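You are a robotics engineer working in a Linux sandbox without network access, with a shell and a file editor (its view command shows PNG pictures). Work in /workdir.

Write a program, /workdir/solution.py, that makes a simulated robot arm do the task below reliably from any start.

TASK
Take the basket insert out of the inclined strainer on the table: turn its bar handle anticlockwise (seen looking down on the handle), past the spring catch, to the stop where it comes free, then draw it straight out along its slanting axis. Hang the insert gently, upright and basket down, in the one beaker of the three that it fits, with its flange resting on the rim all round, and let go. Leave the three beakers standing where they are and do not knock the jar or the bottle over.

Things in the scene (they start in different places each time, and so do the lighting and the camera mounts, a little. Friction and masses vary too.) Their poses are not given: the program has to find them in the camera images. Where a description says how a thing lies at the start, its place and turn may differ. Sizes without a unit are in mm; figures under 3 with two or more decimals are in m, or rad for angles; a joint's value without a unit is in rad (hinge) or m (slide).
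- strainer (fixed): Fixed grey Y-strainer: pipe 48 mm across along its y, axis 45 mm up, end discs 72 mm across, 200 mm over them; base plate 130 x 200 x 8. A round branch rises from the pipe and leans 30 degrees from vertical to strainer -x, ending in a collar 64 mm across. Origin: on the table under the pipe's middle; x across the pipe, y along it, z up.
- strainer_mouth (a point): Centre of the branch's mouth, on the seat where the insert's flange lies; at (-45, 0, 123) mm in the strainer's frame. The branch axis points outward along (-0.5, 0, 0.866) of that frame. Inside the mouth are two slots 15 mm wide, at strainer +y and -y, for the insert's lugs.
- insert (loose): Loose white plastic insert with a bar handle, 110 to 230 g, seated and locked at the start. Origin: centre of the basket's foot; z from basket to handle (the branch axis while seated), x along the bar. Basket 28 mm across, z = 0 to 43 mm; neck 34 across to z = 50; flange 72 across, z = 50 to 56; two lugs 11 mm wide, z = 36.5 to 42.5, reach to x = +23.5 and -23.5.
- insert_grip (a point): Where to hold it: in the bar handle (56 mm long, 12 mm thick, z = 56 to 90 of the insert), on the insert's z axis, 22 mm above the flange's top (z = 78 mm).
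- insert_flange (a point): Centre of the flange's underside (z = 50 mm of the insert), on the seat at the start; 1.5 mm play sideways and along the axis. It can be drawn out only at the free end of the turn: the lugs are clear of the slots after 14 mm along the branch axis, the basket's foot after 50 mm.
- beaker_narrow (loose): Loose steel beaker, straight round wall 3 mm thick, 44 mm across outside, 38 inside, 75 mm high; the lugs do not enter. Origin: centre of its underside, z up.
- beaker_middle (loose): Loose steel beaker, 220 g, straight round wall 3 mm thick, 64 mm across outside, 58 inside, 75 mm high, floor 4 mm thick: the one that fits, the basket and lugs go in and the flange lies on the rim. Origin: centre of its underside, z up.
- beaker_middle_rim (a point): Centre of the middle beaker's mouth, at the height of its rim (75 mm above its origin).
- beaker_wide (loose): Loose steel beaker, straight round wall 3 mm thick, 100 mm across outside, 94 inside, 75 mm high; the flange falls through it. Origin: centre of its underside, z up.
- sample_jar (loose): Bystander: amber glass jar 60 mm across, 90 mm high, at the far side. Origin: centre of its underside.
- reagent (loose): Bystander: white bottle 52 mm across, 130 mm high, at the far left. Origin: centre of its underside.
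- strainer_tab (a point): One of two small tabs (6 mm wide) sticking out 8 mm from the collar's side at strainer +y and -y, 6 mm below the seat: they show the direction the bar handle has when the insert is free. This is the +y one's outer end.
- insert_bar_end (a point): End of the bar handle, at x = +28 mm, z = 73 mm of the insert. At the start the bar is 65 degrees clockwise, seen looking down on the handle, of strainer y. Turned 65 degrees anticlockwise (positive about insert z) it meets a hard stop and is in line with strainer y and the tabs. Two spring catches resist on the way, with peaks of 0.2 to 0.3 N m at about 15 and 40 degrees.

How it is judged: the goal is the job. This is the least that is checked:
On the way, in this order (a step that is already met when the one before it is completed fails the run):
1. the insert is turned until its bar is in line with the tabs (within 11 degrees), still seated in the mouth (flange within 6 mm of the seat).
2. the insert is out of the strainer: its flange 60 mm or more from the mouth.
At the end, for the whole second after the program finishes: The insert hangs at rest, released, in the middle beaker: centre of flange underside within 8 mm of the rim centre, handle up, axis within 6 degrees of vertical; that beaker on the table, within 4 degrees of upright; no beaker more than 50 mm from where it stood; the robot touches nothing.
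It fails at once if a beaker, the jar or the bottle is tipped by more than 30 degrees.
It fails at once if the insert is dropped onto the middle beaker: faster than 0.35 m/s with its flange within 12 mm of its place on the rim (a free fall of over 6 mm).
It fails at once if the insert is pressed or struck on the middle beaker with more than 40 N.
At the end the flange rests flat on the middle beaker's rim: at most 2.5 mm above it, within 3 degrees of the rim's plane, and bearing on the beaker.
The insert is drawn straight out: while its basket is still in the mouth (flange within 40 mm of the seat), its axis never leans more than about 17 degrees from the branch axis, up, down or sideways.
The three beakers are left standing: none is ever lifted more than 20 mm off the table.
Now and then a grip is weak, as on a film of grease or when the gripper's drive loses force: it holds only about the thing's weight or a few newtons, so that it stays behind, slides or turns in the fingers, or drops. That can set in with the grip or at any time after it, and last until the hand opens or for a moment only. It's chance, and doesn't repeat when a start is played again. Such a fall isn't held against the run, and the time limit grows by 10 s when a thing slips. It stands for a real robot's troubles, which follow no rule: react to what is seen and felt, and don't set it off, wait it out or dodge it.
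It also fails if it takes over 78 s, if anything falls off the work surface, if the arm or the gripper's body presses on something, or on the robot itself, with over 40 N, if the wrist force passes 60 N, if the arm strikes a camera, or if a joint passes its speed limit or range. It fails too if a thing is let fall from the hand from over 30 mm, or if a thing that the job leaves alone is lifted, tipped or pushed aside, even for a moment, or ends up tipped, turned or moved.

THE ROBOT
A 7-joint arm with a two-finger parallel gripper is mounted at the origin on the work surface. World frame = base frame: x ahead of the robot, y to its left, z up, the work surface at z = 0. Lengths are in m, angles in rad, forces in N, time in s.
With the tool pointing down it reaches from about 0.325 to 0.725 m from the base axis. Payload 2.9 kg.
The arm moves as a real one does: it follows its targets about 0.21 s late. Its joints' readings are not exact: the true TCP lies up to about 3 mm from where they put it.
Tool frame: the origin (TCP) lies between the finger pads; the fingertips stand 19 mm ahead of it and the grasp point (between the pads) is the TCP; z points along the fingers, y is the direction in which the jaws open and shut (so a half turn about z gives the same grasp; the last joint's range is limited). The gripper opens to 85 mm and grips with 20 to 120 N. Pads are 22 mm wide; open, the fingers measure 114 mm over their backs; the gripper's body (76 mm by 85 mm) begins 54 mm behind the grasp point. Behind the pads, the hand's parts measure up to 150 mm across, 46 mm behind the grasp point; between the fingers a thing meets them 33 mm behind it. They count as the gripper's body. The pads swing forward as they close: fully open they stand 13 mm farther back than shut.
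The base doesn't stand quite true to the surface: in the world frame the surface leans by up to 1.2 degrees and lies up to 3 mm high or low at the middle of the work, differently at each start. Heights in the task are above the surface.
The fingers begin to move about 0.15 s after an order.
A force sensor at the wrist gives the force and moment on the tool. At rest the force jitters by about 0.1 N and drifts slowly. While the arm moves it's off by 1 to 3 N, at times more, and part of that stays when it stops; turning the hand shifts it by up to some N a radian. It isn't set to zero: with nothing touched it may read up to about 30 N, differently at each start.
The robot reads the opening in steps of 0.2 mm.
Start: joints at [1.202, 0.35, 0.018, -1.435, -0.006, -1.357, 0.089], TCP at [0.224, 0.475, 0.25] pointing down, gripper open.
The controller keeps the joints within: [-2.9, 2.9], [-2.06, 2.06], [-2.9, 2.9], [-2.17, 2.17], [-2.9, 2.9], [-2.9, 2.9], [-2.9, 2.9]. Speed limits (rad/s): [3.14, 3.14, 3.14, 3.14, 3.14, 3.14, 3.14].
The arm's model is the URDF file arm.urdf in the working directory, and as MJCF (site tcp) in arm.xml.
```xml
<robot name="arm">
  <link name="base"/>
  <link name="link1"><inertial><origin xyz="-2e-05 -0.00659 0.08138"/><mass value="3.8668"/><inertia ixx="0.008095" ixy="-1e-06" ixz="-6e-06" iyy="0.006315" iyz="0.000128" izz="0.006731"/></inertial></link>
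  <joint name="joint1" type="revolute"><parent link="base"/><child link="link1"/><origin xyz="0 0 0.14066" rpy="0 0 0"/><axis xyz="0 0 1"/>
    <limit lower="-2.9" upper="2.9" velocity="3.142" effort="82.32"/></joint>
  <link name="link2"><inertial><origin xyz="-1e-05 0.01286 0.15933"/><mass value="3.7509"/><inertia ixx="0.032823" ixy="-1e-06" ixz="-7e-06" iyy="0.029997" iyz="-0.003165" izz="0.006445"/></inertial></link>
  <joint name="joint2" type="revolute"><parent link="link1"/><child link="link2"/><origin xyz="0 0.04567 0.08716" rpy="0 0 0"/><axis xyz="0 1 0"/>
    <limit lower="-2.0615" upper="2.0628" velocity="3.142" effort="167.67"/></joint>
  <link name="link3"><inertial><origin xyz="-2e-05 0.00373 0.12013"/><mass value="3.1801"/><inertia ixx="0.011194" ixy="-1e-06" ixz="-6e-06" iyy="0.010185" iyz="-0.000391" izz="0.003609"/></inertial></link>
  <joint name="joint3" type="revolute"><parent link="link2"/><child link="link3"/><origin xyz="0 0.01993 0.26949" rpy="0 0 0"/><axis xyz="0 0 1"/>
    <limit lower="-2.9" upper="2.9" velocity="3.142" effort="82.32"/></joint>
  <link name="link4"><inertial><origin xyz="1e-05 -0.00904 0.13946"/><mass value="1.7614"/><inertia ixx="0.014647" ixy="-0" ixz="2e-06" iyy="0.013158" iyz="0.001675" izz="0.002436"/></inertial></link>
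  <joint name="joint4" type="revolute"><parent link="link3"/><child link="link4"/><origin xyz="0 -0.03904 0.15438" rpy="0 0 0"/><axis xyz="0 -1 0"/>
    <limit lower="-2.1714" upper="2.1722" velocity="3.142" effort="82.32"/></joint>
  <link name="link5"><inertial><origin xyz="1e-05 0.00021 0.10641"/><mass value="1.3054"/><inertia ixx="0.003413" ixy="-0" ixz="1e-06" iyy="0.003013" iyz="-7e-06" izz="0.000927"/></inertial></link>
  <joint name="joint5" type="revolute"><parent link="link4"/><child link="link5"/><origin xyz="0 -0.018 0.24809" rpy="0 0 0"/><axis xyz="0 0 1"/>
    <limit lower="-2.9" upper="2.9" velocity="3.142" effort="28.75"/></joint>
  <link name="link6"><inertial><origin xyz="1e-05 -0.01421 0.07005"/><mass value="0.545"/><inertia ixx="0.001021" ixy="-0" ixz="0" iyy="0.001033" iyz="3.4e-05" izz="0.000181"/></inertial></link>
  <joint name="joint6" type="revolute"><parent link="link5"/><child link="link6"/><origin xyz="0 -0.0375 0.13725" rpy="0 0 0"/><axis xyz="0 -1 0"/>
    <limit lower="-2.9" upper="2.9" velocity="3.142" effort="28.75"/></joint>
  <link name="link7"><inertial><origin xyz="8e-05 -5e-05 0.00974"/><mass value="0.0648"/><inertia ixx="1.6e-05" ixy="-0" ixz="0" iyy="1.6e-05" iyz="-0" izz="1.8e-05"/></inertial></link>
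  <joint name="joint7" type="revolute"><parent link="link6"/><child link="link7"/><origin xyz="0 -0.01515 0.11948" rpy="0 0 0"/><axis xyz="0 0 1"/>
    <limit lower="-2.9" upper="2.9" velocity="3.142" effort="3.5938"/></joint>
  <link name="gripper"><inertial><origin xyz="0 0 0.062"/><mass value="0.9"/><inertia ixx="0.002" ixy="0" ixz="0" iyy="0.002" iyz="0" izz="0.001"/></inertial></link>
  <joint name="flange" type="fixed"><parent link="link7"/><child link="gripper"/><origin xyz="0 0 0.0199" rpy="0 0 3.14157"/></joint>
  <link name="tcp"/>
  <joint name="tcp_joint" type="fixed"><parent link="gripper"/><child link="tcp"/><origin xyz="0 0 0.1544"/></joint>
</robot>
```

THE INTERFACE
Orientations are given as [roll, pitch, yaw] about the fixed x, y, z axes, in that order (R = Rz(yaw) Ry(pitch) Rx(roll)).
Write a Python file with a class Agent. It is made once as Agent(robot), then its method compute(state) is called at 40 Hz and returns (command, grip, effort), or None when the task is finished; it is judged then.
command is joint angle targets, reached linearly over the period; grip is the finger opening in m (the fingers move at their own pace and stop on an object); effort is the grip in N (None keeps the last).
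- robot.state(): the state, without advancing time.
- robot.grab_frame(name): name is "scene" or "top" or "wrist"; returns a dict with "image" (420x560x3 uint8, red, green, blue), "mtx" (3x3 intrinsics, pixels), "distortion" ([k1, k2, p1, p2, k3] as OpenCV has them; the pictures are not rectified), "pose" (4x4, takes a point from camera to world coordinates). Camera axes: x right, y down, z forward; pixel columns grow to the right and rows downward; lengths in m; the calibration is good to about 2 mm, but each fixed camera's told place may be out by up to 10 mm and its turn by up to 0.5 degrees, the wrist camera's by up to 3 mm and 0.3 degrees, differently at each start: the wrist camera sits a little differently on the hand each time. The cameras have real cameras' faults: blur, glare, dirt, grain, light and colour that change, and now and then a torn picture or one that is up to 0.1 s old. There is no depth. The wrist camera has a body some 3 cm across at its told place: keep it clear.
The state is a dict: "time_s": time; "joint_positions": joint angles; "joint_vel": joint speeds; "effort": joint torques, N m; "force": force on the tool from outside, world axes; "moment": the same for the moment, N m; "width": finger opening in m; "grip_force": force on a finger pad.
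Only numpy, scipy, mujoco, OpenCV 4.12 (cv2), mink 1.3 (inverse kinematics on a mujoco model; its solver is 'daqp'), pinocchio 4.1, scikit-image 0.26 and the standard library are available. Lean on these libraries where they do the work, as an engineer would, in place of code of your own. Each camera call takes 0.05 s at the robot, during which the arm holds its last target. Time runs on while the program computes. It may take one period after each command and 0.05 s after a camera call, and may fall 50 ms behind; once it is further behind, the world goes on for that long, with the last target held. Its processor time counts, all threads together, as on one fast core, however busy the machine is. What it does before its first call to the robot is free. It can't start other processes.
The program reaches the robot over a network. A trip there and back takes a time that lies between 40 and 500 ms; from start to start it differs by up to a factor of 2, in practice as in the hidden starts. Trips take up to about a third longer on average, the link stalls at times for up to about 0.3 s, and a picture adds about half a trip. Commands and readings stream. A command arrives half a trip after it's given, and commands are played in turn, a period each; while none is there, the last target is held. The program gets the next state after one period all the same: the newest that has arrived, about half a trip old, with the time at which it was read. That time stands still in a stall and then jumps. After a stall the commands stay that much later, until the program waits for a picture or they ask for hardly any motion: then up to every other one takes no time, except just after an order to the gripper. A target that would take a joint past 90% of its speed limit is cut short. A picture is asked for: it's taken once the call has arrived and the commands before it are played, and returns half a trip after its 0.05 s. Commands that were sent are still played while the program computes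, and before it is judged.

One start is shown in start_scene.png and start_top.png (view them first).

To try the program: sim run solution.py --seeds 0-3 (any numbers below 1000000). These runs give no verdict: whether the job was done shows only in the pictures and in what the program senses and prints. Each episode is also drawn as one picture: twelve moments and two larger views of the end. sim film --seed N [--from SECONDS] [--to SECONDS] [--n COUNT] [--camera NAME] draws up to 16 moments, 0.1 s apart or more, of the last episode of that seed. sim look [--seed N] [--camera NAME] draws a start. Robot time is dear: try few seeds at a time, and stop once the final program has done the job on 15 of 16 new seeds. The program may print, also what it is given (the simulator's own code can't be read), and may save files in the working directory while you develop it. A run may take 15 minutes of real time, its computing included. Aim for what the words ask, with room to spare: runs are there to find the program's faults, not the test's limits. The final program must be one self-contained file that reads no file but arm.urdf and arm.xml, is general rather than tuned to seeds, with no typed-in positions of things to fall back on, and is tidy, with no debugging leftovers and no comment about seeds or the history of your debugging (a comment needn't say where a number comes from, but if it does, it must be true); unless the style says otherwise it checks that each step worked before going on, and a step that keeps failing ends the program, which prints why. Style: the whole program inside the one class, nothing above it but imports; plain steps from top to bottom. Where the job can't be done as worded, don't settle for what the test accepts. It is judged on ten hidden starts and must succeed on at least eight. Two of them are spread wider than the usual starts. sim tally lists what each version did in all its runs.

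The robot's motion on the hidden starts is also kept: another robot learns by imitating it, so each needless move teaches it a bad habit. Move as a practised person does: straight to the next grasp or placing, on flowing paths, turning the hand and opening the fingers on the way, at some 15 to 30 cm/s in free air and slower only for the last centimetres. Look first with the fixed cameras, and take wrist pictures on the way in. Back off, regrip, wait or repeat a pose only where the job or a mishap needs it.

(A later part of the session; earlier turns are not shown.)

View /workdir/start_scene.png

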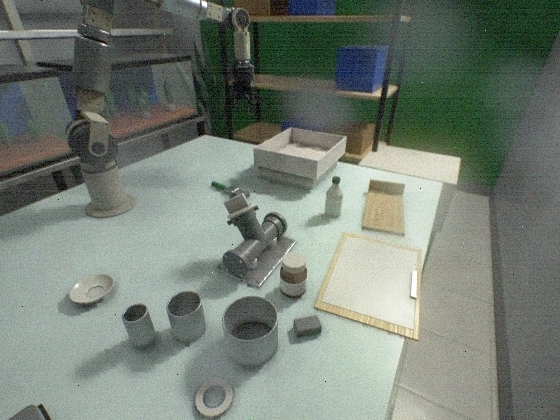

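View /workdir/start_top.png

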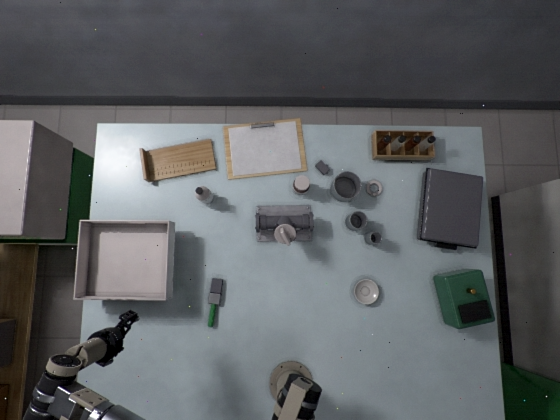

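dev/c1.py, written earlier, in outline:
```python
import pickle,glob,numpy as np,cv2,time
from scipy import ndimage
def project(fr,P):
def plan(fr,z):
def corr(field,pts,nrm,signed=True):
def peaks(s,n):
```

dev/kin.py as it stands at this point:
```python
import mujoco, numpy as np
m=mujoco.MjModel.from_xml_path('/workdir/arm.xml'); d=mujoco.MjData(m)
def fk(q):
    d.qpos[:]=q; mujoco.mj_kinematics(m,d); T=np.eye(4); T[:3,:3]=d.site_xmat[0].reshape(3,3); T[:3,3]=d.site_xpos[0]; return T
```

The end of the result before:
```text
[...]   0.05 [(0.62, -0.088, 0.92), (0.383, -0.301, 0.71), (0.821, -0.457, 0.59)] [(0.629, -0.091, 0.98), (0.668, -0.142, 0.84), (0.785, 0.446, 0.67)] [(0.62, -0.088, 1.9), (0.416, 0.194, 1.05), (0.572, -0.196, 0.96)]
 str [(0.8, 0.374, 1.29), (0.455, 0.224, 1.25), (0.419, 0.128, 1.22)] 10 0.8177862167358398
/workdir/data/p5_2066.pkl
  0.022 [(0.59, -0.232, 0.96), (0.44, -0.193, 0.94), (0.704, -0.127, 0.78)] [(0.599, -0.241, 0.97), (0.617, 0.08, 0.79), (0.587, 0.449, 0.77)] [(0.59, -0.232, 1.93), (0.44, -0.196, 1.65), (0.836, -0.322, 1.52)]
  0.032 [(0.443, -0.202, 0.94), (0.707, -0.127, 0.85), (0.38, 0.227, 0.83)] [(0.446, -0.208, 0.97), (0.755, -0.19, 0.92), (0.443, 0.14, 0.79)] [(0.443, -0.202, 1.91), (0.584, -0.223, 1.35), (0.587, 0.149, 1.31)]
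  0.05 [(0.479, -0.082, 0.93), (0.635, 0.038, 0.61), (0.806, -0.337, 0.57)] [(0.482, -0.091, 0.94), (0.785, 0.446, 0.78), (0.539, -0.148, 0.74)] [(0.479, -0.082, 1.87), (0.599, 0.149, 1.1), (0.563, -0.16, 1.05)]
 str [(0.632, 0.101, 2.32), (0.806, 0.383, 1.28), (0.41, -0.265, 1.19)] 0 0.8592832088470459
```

```bash
cd /workdir/dev; cat > c2.py <<'E'
from c1 import *
def planimg(fr,g,z):
    X,Y=np.meshgrid(XS,YS,indexing='ij');uv=project(fr,np.stack([X,Y,X*0+z],-1)).astype(np.float32)
    return cv2.remap(g,uv,None,cv2.INTER_LINEAR,borderMode=cv2.BORDER_REPLICATE)
def seg(p,q,n):
    p,q=np.array(p),np.array(q);k=int(np.linalg.norm(q-p)/.003);return np.c_[np.linspace(p,q,k),np.tile(n,(k,1))]
pl=np.vstack([seg((s*.065,-.1),(s*.065,.1),(s,0)) for s in(1,-1)]+[seg((-.065,s*.1),(.065,s*.1),(0,s)) for s in(1,-1)])
pi=np.vstack([seg((s*.025,-.08),(s*.025,.08),(s,0)) for s in(1,-1)]+[seg((-.035,s*.1),(.035,s*.1),(0,s)) for s in(1,-1)])
ims=[]
for f in sorted(glob.glob('/workdir/data/p*.pkl')):
    o=pickle.load(open(f,'rb'));top,sc=o['fr'][0][1],o['fr'][1][1];t=time.time()
    f0,f1,f2=plan(top,.006),plan(top,.045),plan(top,.128)
    L=np.log(cv2.GaussianBlur(top['image'].astype(np.float32),(0,0),1)+20);ch=planimg(top,L[...,1]-L[...,0],.02);lum=planimg(top,L.mean(2),.045)
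    ims.append(np.hstack([np.clip((ch-np.median(ch))*800+180,0,255),np.clip((lum-np.median(lum))*150+180,0,255),128+127*f1[0]]))
    res=[]
    for yaw in np.radians(np.arange(-60,61,5)):
        Rz=np.array([[np.cos(yaw),np.sin(yaw)],[-np.sin(yaw),np.cos(yaw)]])
        s=[corr(f0,pl[:,:2]@Rz,pl[:,2:]@Rz,False),corr(f1,pi[:,:2]@Rz,pi[:,2:]@Rz),corr(f2,(U*[.031,.036]+[-.048,0])@Rz,-U@Rz)]
        res.append(sum(cv2.dilate(x,np.ones((3,3))) for x in s))
    res=np.array(res);p=peaks(res.max(0),3);print(' str',p,-60+5*np.unravel_index(res.argmax(),res.shape)[0],time.time()-t)
cv2.imwrite('../pics/t.png',np.vstack(ims).astype(np.uint8))
E
OMP_NUM_THREADS=1 python c2.py
```

View /workdir/pics/t.png

```text
 str [(0.443, 0.209, 1.47), (0.443, 0.212, 1.47), (0.371, -0.295, 1.26)] -20 1.1770474910736084
 str [(0.557, 0.071, 1.78), (0.629, 0.299, 1.23), (0.515, 0.068, 1.0)] 0 1.234281301498413
 str [(0.506, 0.113, 1.4), (0.509, 0.113, 1.4), (0.578, -0.172, 1.13)] -10 1.0914833545684814
 str [(0.461, 0.218, 1.5), (0.461, 0.221, 1.5), (0.617, -0.241, 1.14)] -20 0.9911212921142578
 str [(0.449, 0.215, 1.55), (0.413, 0.134, 1.17), (0.371, 0.248, 1.08)] -20 1.1232120990753174
 str [(0.635, 0.104, 1.92), (0.635, 0.101, 1.92), (0.632, 0.098, 1.92)] 0 1.0734901428222656
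```

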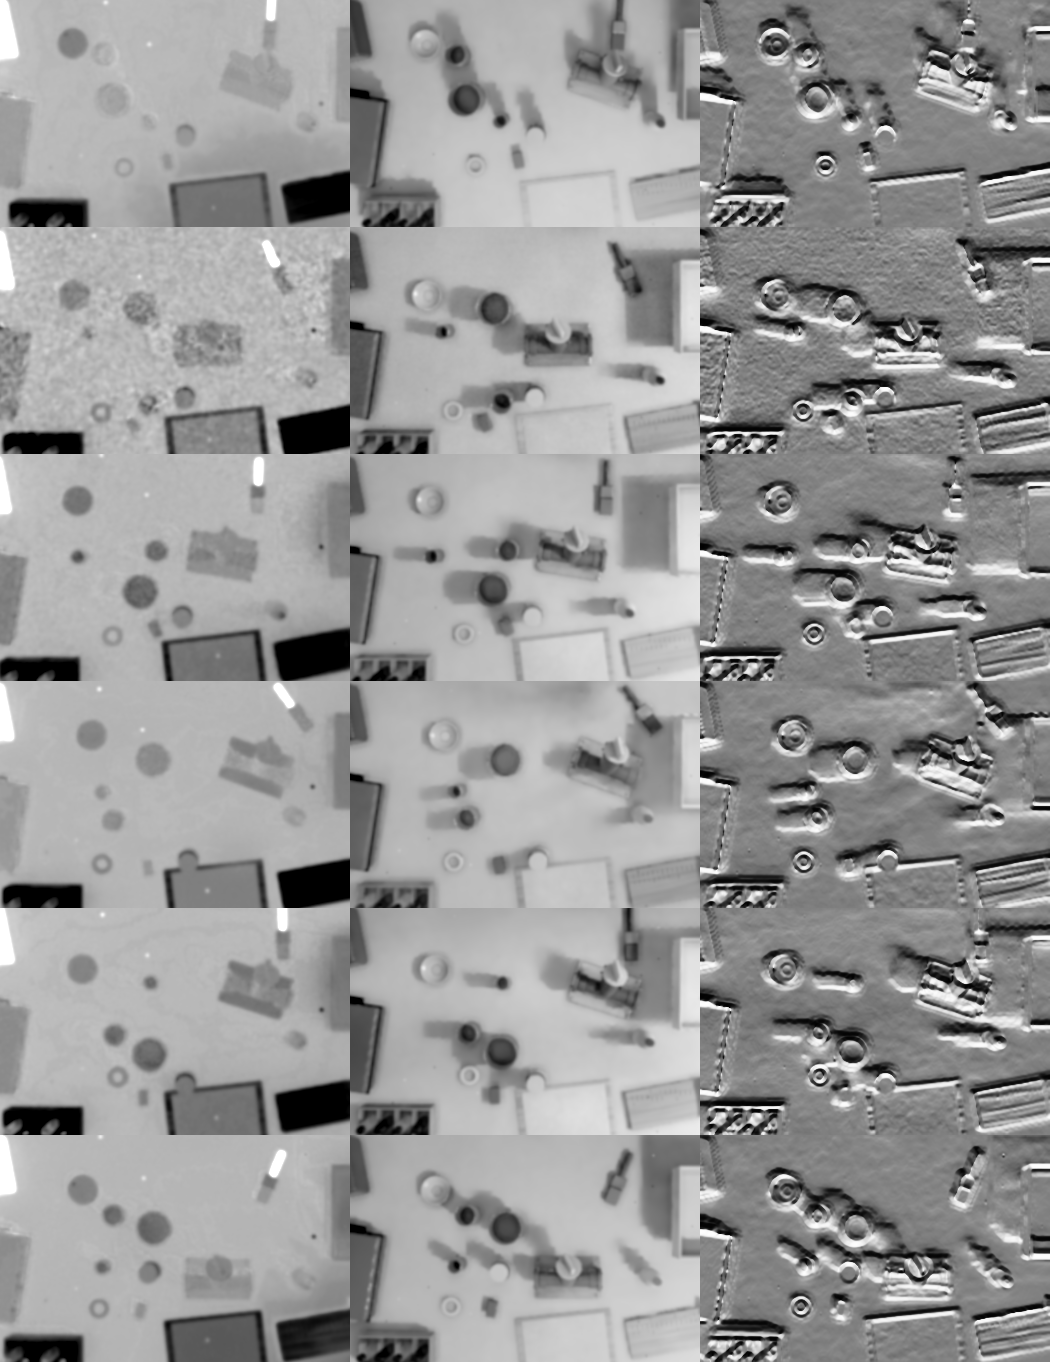

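```bash
cd /workdir/dev; cat > r1.py <<'E'
from kin import *
from scipy.spatial.transform import Rotation as Ro
from scipy.optimize import least_squares
np.set_printoptions(precision=2,suppress=True,linewidth=150)
def tool(x,y,yaw,turn,s):
    R=Ro.from_euler('z',yaw,degrees=True)*Ro.from_euler('y',-30,degrees=True)
    p=np.array([x,y,0])+Ro.from_euler('z',yaw,degrees=True).apply([-.045,0,.123])+R.apply([0,0,.028+s])
    return p,(R*Ro.from_euler('z',25+turn,degrees=True)*Ro.from_euler('x',180,degrees=True))
def ik(p,R,q0,w):
    def f(q):
        T=fk(q);return np.r_[(T[:3,3]-p)*1000,(Ro.from_matrix(T[:3,:3])*R.inv()).as_rotvec()*300,w*q[2]]
    lim=np.array([2.9,2.06,2.9,2.9,2.9,2.9,2.9]);r=least_squares(f,q0,bounds=(-lim,lim));return r.x
for c in[(.443,.21,-20),(.557,.07,0),(.506,.11,-10),(.461,.22,-20),(.635,.1,0),(.48,.05,0),(.42,.2,-20),(.5,0,10)]:
    print(c)
    for turn,s in((0,.1),(0,0),(65,0),(65,.07)):
        print('  ',turn,s,ik(*tool(*c,turn,s),np.array([.3,.2,0,-1.8,0,-.8,0]),1))
p,R=tool(.506,.11,-10,65,0)
for q3 in(-1,-.5,0,.5,1):
    def f(q):
        T=fk(q);return np.r_[(T[:3,3]-p)*1000,(Ro.from_matrix(T[:3,:3])*R.inv()).as_rotvec()*300,q[2]-q3]
    print(least_squares(f,np.array([.3,.2,q3,-1.8,0,-.8,0])).x)
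E
python r1.py
```

```text
(0.443, 0.21, -20)
   0 0.1 [ 1.07  0.02  0.   -2.07 -0.6  -1.06  1.29]
   0 0 [ 0.92  0.17  0.   -2.17 -0.75 -0.78  1.37]
   65 0 [ 0.92  0.17  0.   -2.17 -0.75 -0.78  0.24]
   65 0.07 [ 1.03  0.06  0.   -2.1  -0.64 -0.97  0.17]
(0.557, 0.07, 0)
   0 0.1 [ 0.36 -0.1  -0.   -2.15 -0.31 -0.63  0.13]
   0 0 [ 0.31  0.14 -0.   -2.18 -0.45 -0.35  0.26]
   65 0 [ 0.31  0.14 -0.   -2.18 -0.45 -0.35 -0.87]
   65 0.07 [ 0.35 -0.04 -0.   -2.16 -0.34 -0.54 -0.98]
(0.506, 0.11, -10)
   0 0.1 [ 0.67 -0.13 -0.   -2.2  -0.55 -0.79  0.75]
   0 0 [ 0.54  0.09 -0.   -2.27 -0.76 -0.49  0.91]
   65 0 [ 0.54  0.09 -0.   -2.27 -0.76 -0.49 -0.23]
   65 0.07 [ 0.63 -0.07 -0.   -2.23 -0.6  -0.69 -0.36]
(0.461, 0.22, -20)
   0 0.1 [ 1.04  0.06  0.   -2.02 -0.61 -1.04  1.26]
   0 0 [ 0.9   0.21  0.   -2.12 -0.74 -0.78  1.35]
   65 0 [ 0.9   0.21  0.   -2.12 -0.74 -0.78  0.21]
   65 0.07 [ 1.    0.1   0.   -2.06 -0.64 -0.96  0.14]
(0.635, 0.1, 0)
   0 0.1 [ 0.36  0.09 -0.   -1.95 -0.31 -0.63  0.14]
   0 0 [ 0.32  0.31 -0.   -1.95 -0.41 -0.41  0.22]
   65 0 [ 0.32  0.31  0.   -1.95 -0.41 -0.41 -0.91]
   65 0.07 [ 0.35  0.16  0.   -1.96 -0.33 -0.56 -0.98]
(0.48, 0.05, 0)
   0 0.1 [ 0.4  -0.32 -0.   -2.31 -0.31 -0.69  0.16]
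   0 0 [ 0.32 -0.04 -0.   -2.38 -0.49 -0.34  0.3 ]
   65 0 [ 0.32 -0.04 -0.   -2.38 -0.49 -0.34 -0.83]
   65 0.07 [ 0.38 -0.24 -0.   -2.34 -0.34 -0.58 -0.96]
(0.42, 0.2, -20)
   0 0.1 [ 1.12 -0.03  0.   -2.11 -0.6  -1.08  1.32]
   0 0 [ 0.96  0.13  0.   -2.23 -0.75 -0.79  1.41]
   65 0 [ 0.96  0.13  0.   -2.23 -0.75 -0.79  0.28]
   65 0.07 [ 1.07  0.01  0.   -2.15 -0.63 -0.99  0.2 ]
(0.5, 0, 10)
   0 0.1 [-0.   -0.26 -0.   -2.21  0.14 -0.68 -0.7 ]
   0 0 [ 0.02  0.01 -0.   -2.24  0.2  -0.38 -0.75]
   65 0 [ 0.02  0.01 -0.   -2.24  0.2  -0.38 -1.89]
   65 0.07 [ 0.01 -0.18 -0.   -2.23  0.15 -0.59 -1.84]
[ 2.74 -1.43 -1.   -2.19 -1.64 -2.14  0.27]
[ 1.02  0.2  -0.5  -2.18 -0.59 -0.45 -0.36]
[ 0.54  0.09  0.   -2.27 -0.76 -0.49 -0.23]
[ 0.06  0.02  0.5  -2.35 -0.79 -0.5  -0.18]
[-0.39 -0.06  1.   -2.41 -0.71 -0.49 -0.19]
```

```bash
cd /workdir/dev; cat > r2.py <<'E'
exec(open('r1.py').read().split('for c in')[0])
for c in[(.506,.11,-10),(.48,.05,0),(.42,.2,-20),(.5,0,10),(.443,.21,-20)]:
  print(c)
  p,R=tool(*c,65,0);q=np.array([.3,.2,0,-1.8,0,-.8,0])
  for q3 in np.arange(0,-2,-.25):
    def f(q):
        T=fk(q);return np.r_[(T[:3,3]-p)*1000,(Ro.from_matrix(T[:3,:3])*R.inv()).as_rotvec()*300,q[2]-q3]
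    for _ in range(30):
        J=np.array([(f(q+e*1e-6)-f(q))/1e-6 for e in np.eye(7)]).T;dq=-np.linalg.solve(J,f(q));q=q+dq*min(1,.1/abs(dq).max())
    fk(q);print('  ',q,d.xpos[4],d.xpos[6])
E
python r2.py
```

```text
(0.506, 0.11, -10)
   [ 0.54  0.09 -0.   -2.27 -0.76 -0.49 -0.23] [0.02 0.04 0.65] [0.29 0.15 0.39]
   [ 0.78  0.14 -0.25 -2.23 -0.7  -0.47 -0.27] [0.01 0.05 0.65] [0.29 0.15 0.39]
   [ 1.02  0.2  -0.5  -2.18 -0.59 -0.45 -0.36] [0.01 0.07 0.65] [0.29 0.15 0.39]
   [ 1.25  0.3  -0.75 -2.13 -0.36 -0.42 -0.53] [-0.    0.1   0.64] [0.29 0.16 0.4 ]
   [ 1.42  0.46 -1.   -2.05  0.11 -0.42 -0.94] [-0.02  0.17  0.62] [0.3  0.16 0.4 ]
   [ 1.48  0.71 -1.25 -1.96  0.73 -0.55 -1.48] [-0.03  0.25  0.57] [0.3  0.16 0.4 ]
   [ 1.45  1.01 -1.5  -1.92  1.2  -0.82 -1.85] [-0.02  0.34  0.49] [0.31 0.16 0.4 ]
   [ 1.35  1.34 -1.75 -1.92  1.52 -1.18 -2.03] [0.02 0.41 0.36] [0.31 0.16 0.41]
(0.48, 0.05, 0)
   [ 0.32 -0.04 -0.   -2.38 -0.49 -0.34 -0.83] [-0.03  0.02  0.65] [0.27 0.06 0.4 ]
   [ 0.57 -0.01 -0.25 -2.35 -0.5  -0.34 -0.81] [-0.03  0.02  0.65] [0.27 0.06 0.4 ]
   [ 0.84  0.04 -0.5  -2.31 -0.47 -0.34 -0.82] [-0.03  0.02  0.65] [0.27 0.06 0.4 ]
   [ 1.1   0.1  -0.75 -2.27 -0.36 -0.33 -0.89] [-0.03  0.03  0.65] [0.27 0.06 0.4 ]
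   [ 1.33  0.21 -1.   -2.21 -0.03 -0.32 -1.16] [-0.03  0.07  0.65] [0.27 0.06 0.4 ]
   [ 1.41  0.46 -1.25 -2.11  0.71 -0.44 -1.84] [-0.03  0.16  0.62] [0.28 0.06 0.4 ]
   [ 1.35  0.81 -1.5  -2.06  1.27 -0.77 -2.34] [0.   0.29 0.55] [0.28 0.06 0.41]
   [ 1.19  1.21 -1.75 -2.05  1.6  -1.24 -2.53] [0.07 0.38 0.41] [0.28 0.06 0.41]
(0.42, 0.2, -20)
   [ 0.96  0.13  0.   -2.23 -0.75 -0.79  0.28] [0.01 0.06 0.65] [0.21 0.27 0.39]
   [ 1.2   0.17 -0.25 -2.19 -0.7  -0.77  0.24] [-0.    0.07  0.65] [0.21 0.27 0.39]
   [ 1.43  0.24 -0.5  -2.14 -0.6  -0.73  0.17] [-0.02  0.09  0.64] [0.21 0.27 0.39]
   [ 1.64  0.34 -0.75 -2.1  -0.44 -0.68  0.05] [-0.05  0.11  0.64] [0.21 0.27 0.39]
   [ 1.81  0.52 -1.   -2.04 -0.11 -0.63 -0.22] [-0.09  0.17  0.61] [0.22 0.28 0.39]
   [ 1.88  0.79 -1.25 -1.96  0.42 -0.68 -0.69] [-0.13  0.25  0.55] [0.22 0.28 0.4 ]
   [ 1.84  1.1  -1.5  -1.91  0.92 -0.88 -1.13] [-0.16  0.33  0.45] [0.23 0.29 0.4 ]
   [ 1.73  1.41 -1.75 -1.89  1.27 -1.17 -1.39] [-0.14  0.4   0.33] [0.23 0.29 0.4 ]
(0.5, 0, 10)
   [ 0.02  0.01  0.   -2.24  0.2  -0.38 -1.89] [0.   0.03 0.65] [ 0.3  -0.02  0.4 ]
   [ 0.27  0.05 -0.25 -2.2   0.23 -0.38 -1.91] [0.   0.03 0.65] [ 0.3  -0.02  0.4 ]
   [ 0.52  0.1  -0.5  -2.16  0.32 -0.39 -1.97] [0.   0.04 0.65] [ 0.3  -0.02  0.4 ]
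   [ 0.74  0.17 -0.75 -2.11  0.48 -0.42 -2.11] [0.01 0.06 0.65] [ 0.3  -0.02  0.41]
   [ 0.92  0.3  -1.   -2.06  0.76 -0.5  -2.34] [0.02 0.1  0.64] [ 0.3  -0.02  0.41]
   [ 1.01  0.51 -1.25 -2.02  1.11 -0.68 -2.63] [0.05 0.18 0.62] [ 0.31 -0.03  0.41]
   [ 0.98  0.85 -1.5  -2.    1.44 -1.03 -2.85] [0.11 0.28 0.54] [ 0.31 -0.03  0.41]
   [ 0.86  1.23 -1.75 -2.    1.7  -1.47 -2.94] [0.2  0.34 0.41] [ 0.31 -0.03  0.41]
(0.443, 0.21, -20)
   [ 0.92  0.17 -0.   -2.17 -0.75 -0.78  0.24] [0.02 0.07 0.65] [0.24 0.28 0.39]
   [ 1.15  0.22 -0.25 -2.13 -0.68 -0.75  0.19] [0.01 0.09 0.64] [0.24 0.28 0.39]
   [ 1.38  0.29 -0.5  -2.08 -0.56 -0.71  0.1 ] [-0.01  0.11  0.64] [0.24 0.28 0.39]
   [ 1.58  0.41 -0.75 -2.03 -0.37 -0.66 -0.05] [-0.04  0.14  0.63] [0.24 0.29 0.39]
   [ 1.74  0.59 -1.   -1.97 -0.01 -0.63 -0.34] [-0.08  0.2   0.6 ] [0.24 0.29 0.39]
   [ 1.8   0.84 -1.25 -1.89  0.5  -0.7  -0.78] [-0.12  0.27  0.54] [0.24 0.29 0.4 ]
   [ 1.77  1.13 -1.5  -1.84  0.96 -0.9  -1.16] [-0.13  0.35  0.44] [0.25 0.3  0.4 ]
   [ 1.67  1.42 -1.75 -1.83  1.29 -1.19 -1.39] [-0.11  0.4   0.33] [0.25 0.3  0.4 ]
```

```bash
cd /workdir/dev; cat > probe2.py <<'E'
import numpy as np, pickle, time, os, mujoco, mink
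from scipy.spatial.transform import Rotation as Ro, Slerp
KNOWN=[((.443,.21,-20),(.365,-.229)),((.557,.071,0),(.722,-.094)),((.506,.11,-10),(.488,-.076)),((.461,.22,-20),(.611,-.199)),((.449,.215,-20),(.572,-.196)),((.635,.101,0),(.443,-.202))]
F0=np.array([[1.03,-6.66,-3.01],[-.27,-2.52,-10.02],[3.64,6.97,-11.67],[3.3,0,.35],[-8.2,-.7,-2.5],[1.58,-8.19,-1.6]])
class Agent:
    def __init__(s, robot):
        s.r=robot; s.m=mujoco.MjModel.from_xml_path('arm.xml'); s.c=mink.Configuration(s.m)
        s.ft=mink.FrameTask('tcp','site',1.,.3); s.pt=mink.PostureTask(s.m,np.array([1e-4,1e-4,.1,1e-4,1e-4,1e-4,1e-4]))
        s.g=None;s.log=[];s.fr=[];s.w=.085
    def ik(s,T,q3):
        s.ft.set_target(mink.SE3.from_matrix(T));q=s.c.q.copy();q[2]=q3;s.pt.set_target(q)
        for _ in range(2): s.c.integrate_inplace(mink.solve_ik(s.c,[s.ft,s.pt],1.,'daqp',1e-6),1.)
        return s.c.q.copy()
    def move(s,T1,q3,D):
        T0=s.c.get_transform_frame_to_world('tcp','site').as_matrix();a=s.c.q[2];sl=Slerp([0,1],Ro.from_matrix([T0[:3,:3],T1[:3,:3]]))
        for t in np.linspace(0,1,int(D*40)+1)[1:]:
            u=np.clip(t**3*(10-15*t+6*t*t),0,1);T=np.eye(4);T[:3,:3]=sl(u).as_matrix();T[:3,3]=T0[:3,3]*(1-u)+T1[:3,3]*u
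            yield s.ik(T,a+(q3-a)*u)
    def hold(s,D):
        for _ in range(int(D*40)): yield s.c.q.copy()
    def pic(s,n):
        f=s.r.grab_frame(n);s.fr.append((n,f,s.r.state(),s.c.q.copy()))
    def run(s):
        k=np.linalg.norm(F0-s.st['force'],axis=1).argmin();(x,y,yaw),b=KNOWN[k];s.k=k
        s.c.update(s.st['joint_positions'])
        s.pic('top');s.pic('scene');s.pic('wrist')
        def tool(h):
            R=Ro.from_euler('z',yaw,degrees=True)*Ro.from_euler('y',-30,degrees=True);T=np.eye(4)
            T[:3,3]=np.array([x,y,0])+Ro.from_euler('z',yaw,degrees=True).apply([-.045,0,.123])+R.apply([0,0,.028+h])
            T[:3,:3]=(R*Ro.from_euler('z',25,degrees=True)*Ro.from_euler('x',180,degrees=True)).as_matrix();return T
        t=time.process_time()
        yield from s.move(tool(.1),-.8,2.5)
        print('cpu',time.process_time()-t)
        s.pic('wrist');s.pic('wrist');yield from s.hold(.3);s.pic('wrist')
        s.w=.045
        yield from s.move(tool(.06),-.8,.8);yield from s.hold(.5);s.pic('wrist')
        s.w=.012
        yield from s.move(tool(.1),-.8,.6)
        T=np.eye(4);T[:3,:3]=Ro.from_euler('xyz',[180,0,40],degrees=True).as_matrix();T[:3,3]=[b[0]-.02,b[1]-.0,.23]
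        yield from s.move(T,0,2.5);yield from s.hold(.5);s.pic('wrist')
    def compute(s, st):
        s.st=st
        if s.g is None: s.g=s.run()
        q=next(s.g,None)
        if q is None:
            pickle.dump(dict(fr=s.fr,log=s.log),open('/workdir/data/w%d.pkl'%s.k,'wb'));return None
        s.log.append((st,q));return q,s.w,60
E
cd ..; sim run dev/probe2.py --seeds 1-3; ls data pics
```

```text
seed 1: ran (11.45 s)
  peaks (forces smoothed over 0.04 s; joint_speed as a share of its limit): {'wrist_N': 1.88, 'joint_speed': 0.81}
  printed:
    cpu 0.25939038299999995
seed 2: ran (12.38 s)
  peaks (forces smoothed over 0.04 s; joint_speed as a share of its limit): {'wrist_N': 1.16, 'joint_speed': 0.35}
  printed:
    cpu 0.272376587
seed 3: ran (12.51 s)
  peaks (forces smoothed over 0.04 s; joint_speed as a share of its limit): {'wrist_N': 1.33, 'joint_speed': 0.67}
  printed:
    cpu 0.26722351899999996
seed 1 drawn, picture: /workdir/pics/film_9_1.png
seed 2 drawn, picture: /workdir/pics/film_9_2.png
seed 3 drawn, picture: /workdir/pics/film_9_3.png
3 run
data:
p0_1108.pkl
p1_1107.pkl
p2_1106.pkl
p3_1110.pkl
p4_2063.pkl
p5_2066.pkl
w0.pkl
w1.pkl
w3.pkl

pics:
film_9_1.png
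film_9_2.png
film_9_3.png
look_1.png
look_2.png
look_3.png
s.png
t.png
```

```bash
cd /workdir/dev; cat > v3.py <<'E'
import pickle,numpy as np,cv2
from kin import *
np.set_printoptions(precision=4,suppress=True,linewidth=150)
rows=[]
for k in(0,1,3):
    o=pickle.load(open('/workdir/data/w%d.pkl'%k,'rb'))
    rows.append(np.hstack([o['fr'][i][1]['image'] for i in(5,6,7)]))
    for n,f,st,q in o['fr'][2:]:
        C=np.linalg.inv(fk(q))@f['pose'];print(st['time_s'],C[:3,3],st['joint_positions']-q,st['width'])
cv2.imwrite('../pics/t.png',np.vstack(rows)[...,::-1])
E
python v3.py; python -c "import matplotlib"
```

View /workdir/pics/t.png

View /workdir/pics/film_9_1.png

```text
0.7917 [ 0.0672  0.0181 -0.1245] [ 0.0003 -0.0001  0.0001  0.      0.      0.      0.    ] 0.085405
3.6583 [ 0.0673  0.0167 -0.1257] [-0.0015 -0.0023  0.0027  0.0011  0.0014 -0.0012 -0.0024] 0.08494
3.95 [ 0.0672  0.0183 -0.1246] [-0.0001 -0.0002  0.0002  0.0001  0.0001 -0.0002  0.0001] 0.08494
4.5667 [ 0.0672  0.0184 -0.1244] [-0.      0.      0.      0.      0.     -0.      0.0002] 0.08494
6.175 [ 0.0672  0.0183 -0.1246] [ 0.0001 -0.0001  0.0002  0.     -0.0001 -0.      0.    ] 0.04495
10.0583 [ 0.0697  0.0173 -0.1244] [ 0.0021 -0.0002  0.0055 -0.0002  0.     -0.0003 -0.0013] 0.011935
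1.0667 [ 0.0672  0.0184 -0.1245] [-0.     -0.0001  0.     -0.     -0.0001 -0.     -0.    ] 0.085405
3.9583 [ 0.0675  0.0155 -0.126 ] [ 0.001  -0.0022  0.0018  0.0002 -0.0039 -0.0038  0.0016] 0.08494
4.3583 [ 0.0675  0.0178 -0.1246] [ 0.0002 -0.0001  0.0047  0.     -0.0005 -0.0002  0.0001] 0.08494
5.2083 [ 0.0673  0.0182 -0.1244] [-0.0002  0.      0.0001  0.      0.0004 -0.      0.    ] 0.08494
6.9417 [ 0.067   0.0181 -0.1244] [ 0.0002 -0.0001 -0.0002 -0.0003 -0.     -0.0001 -0.0001] 0.04495
10.9833 [ 0.0674  0.018  -0.1245] [ 0.0001 -0.0001 -0.0001 -0.0002  0.0001  0.0001 -0.0005] 0.011935
1.05 [ 0.0673  0.0183 -0.1246] [ 0.     -0.0001  0.      0.0001 -0.     -0.     -0.    ] 0.085405
4.025 [ 0.0671  0.0165 -0.1259] [-0.0013 -0.0024  0.0029  0.001   0.0011 -0.0016 -0.0023] 0.08494
4.4833 [ 0.0672  0.0183 -0.1245] [-0.     -0.      0.0001  0.      0.     -0.0001  0.0001] 0.08494
5.2417 [ 0.0672  0.0184 -0.1244] [-0.      0.      0.      0.      0.     -0.      0.0001] 0.08494
7.0417 [ 0.0672  0.0183 -0.1245] [ 0.0001 -0.     -0.0001  0.     -0.      0.     -0.    ] 0.04495
11.0833 [ 0.0687  0.0171 -0.1246] [ 0.0068 -0.0002  0.     -0.0002 -0.      0.0001 -0.0011] 0.011935
Traceback (most recent call last):
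  File "<string>", line 1, in <module>
    import matplotlib
ModuleNotFoundError: No module named 'matplotlib'
```

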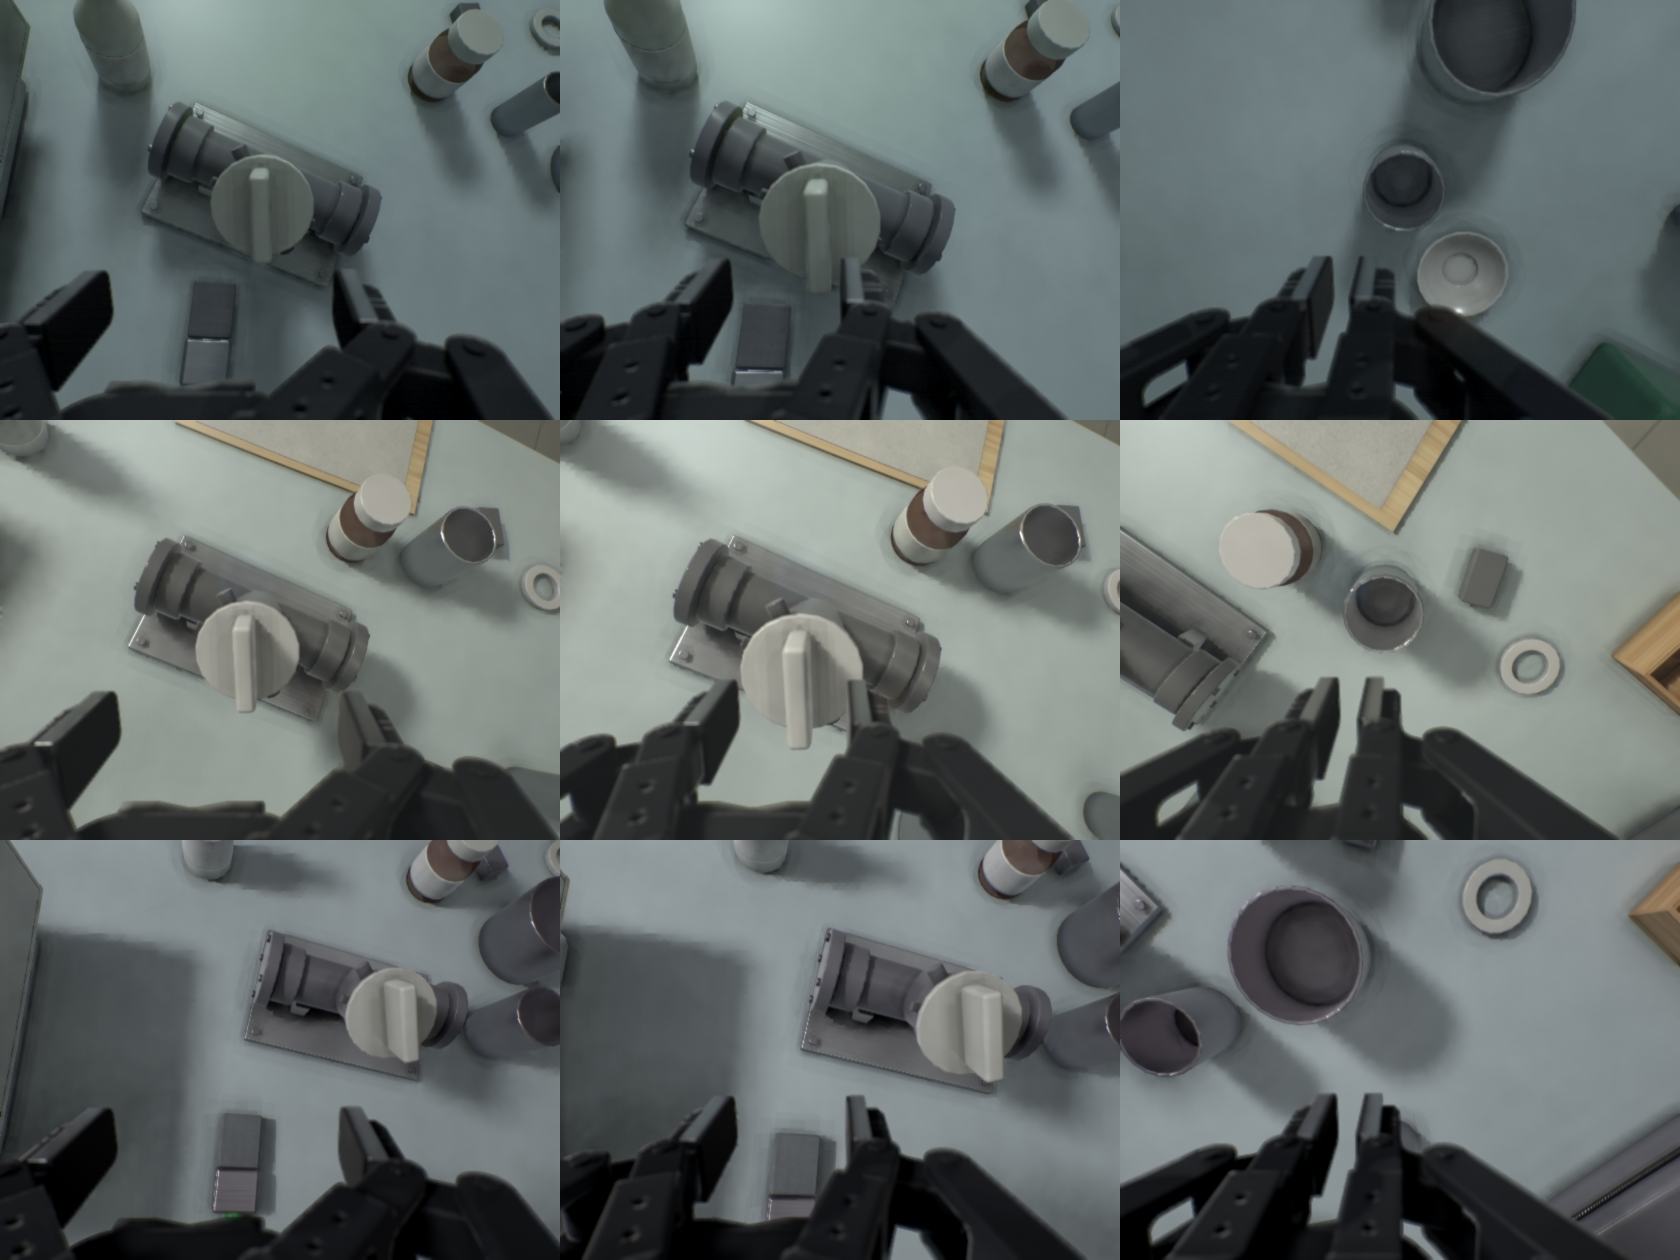

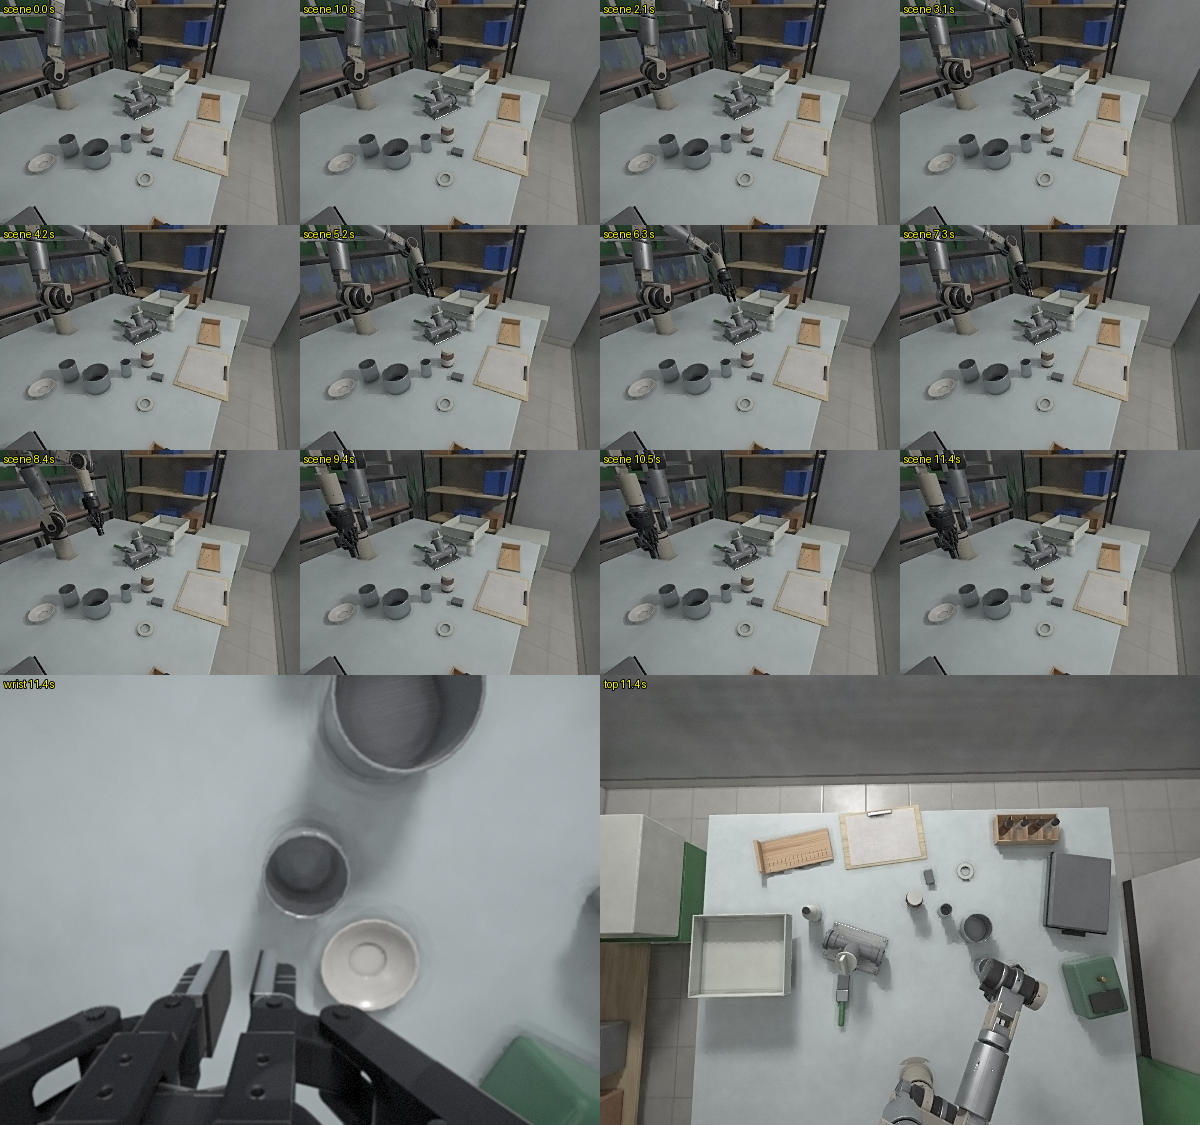

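```bash
cd /workdir/dev; cat > plot.py <<'E'
import numpy as np,cv2
def plot(t,panels,fn,W=1500,H=200):
    out=[]
    cols=[(0,0,255),(0,160,0),(255,0,0),(0,160,200),(200,0,200),(200,160,0),(0,0,0)]
    for name,Y in panels:
        Y=np.array(Y,float).reshape(len(t),-1);im=np.full((H,W,3),255,np.uint8);lo,hi=np.nanmin(Y),np.nanmax(Y)+1e-9
        X=(t-t[0])/(t[-1]-t[0])*(W-70)+60
        for s in range(int(t[0])+1,int(t[-1])+1):
            x=int((s-t[0])/(t[-1]-t[0])*(W-70)+60);cv2.line(im,(x,0),(x,H),(225,)*3);cv2.putText(im,str(s),(x,H-2),0,.35,(0,0,0))
        for v in np.linspace(lo,hi,5):
            y=int(H-12-(v-lo)/(hi-lo)*(H-24));cv2.line(im,(60,y),(W,y),(225,)*3);cv2.putText(im,'%.3g'%v,(0,y+4),0,.4,(0,0,0))
        for k in range(Y.shape[1]): cv2.polylines(im,[np.int32(np.c_[X,H-12-(Y[:,k]-lo)/(hi-lo)*(H-24)])],False,cols[k],1,cv2.LINE_AA)
        cv2.putText(im,name,(70,14),0,.5,(0,0,0));out.append(im)
    cv2.imwrite(fn,np.vstack(out))
E
cat > v4.py <<'E'
import pickle;from kin import *;from plot import *
o=pickle.load(open('../data/w0.pkl','rb'));L=o['log'];t=np.array([s['time_s'] for s,q in L])
Q=np.array([s['joint_positions'] for s,q in L]);C=np.array([q for s,q in L])
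plot(t,[('q',Q),('err',np.clip(Q-C,-.012,.012)),('vel',[s['joint_vel'] for s,q in L]),('eff',[s['effort'] for s,q in L]),('F',[s['force']-L[0][0]['force'] for s,q in L]),('M',[s['moment']-L[0][0]['moment'] for s,q in L]),('w',[s['width'] for s,q in L])],'../pics/t.png')
E
python v4.py
```

View /workdir/pics/t.png

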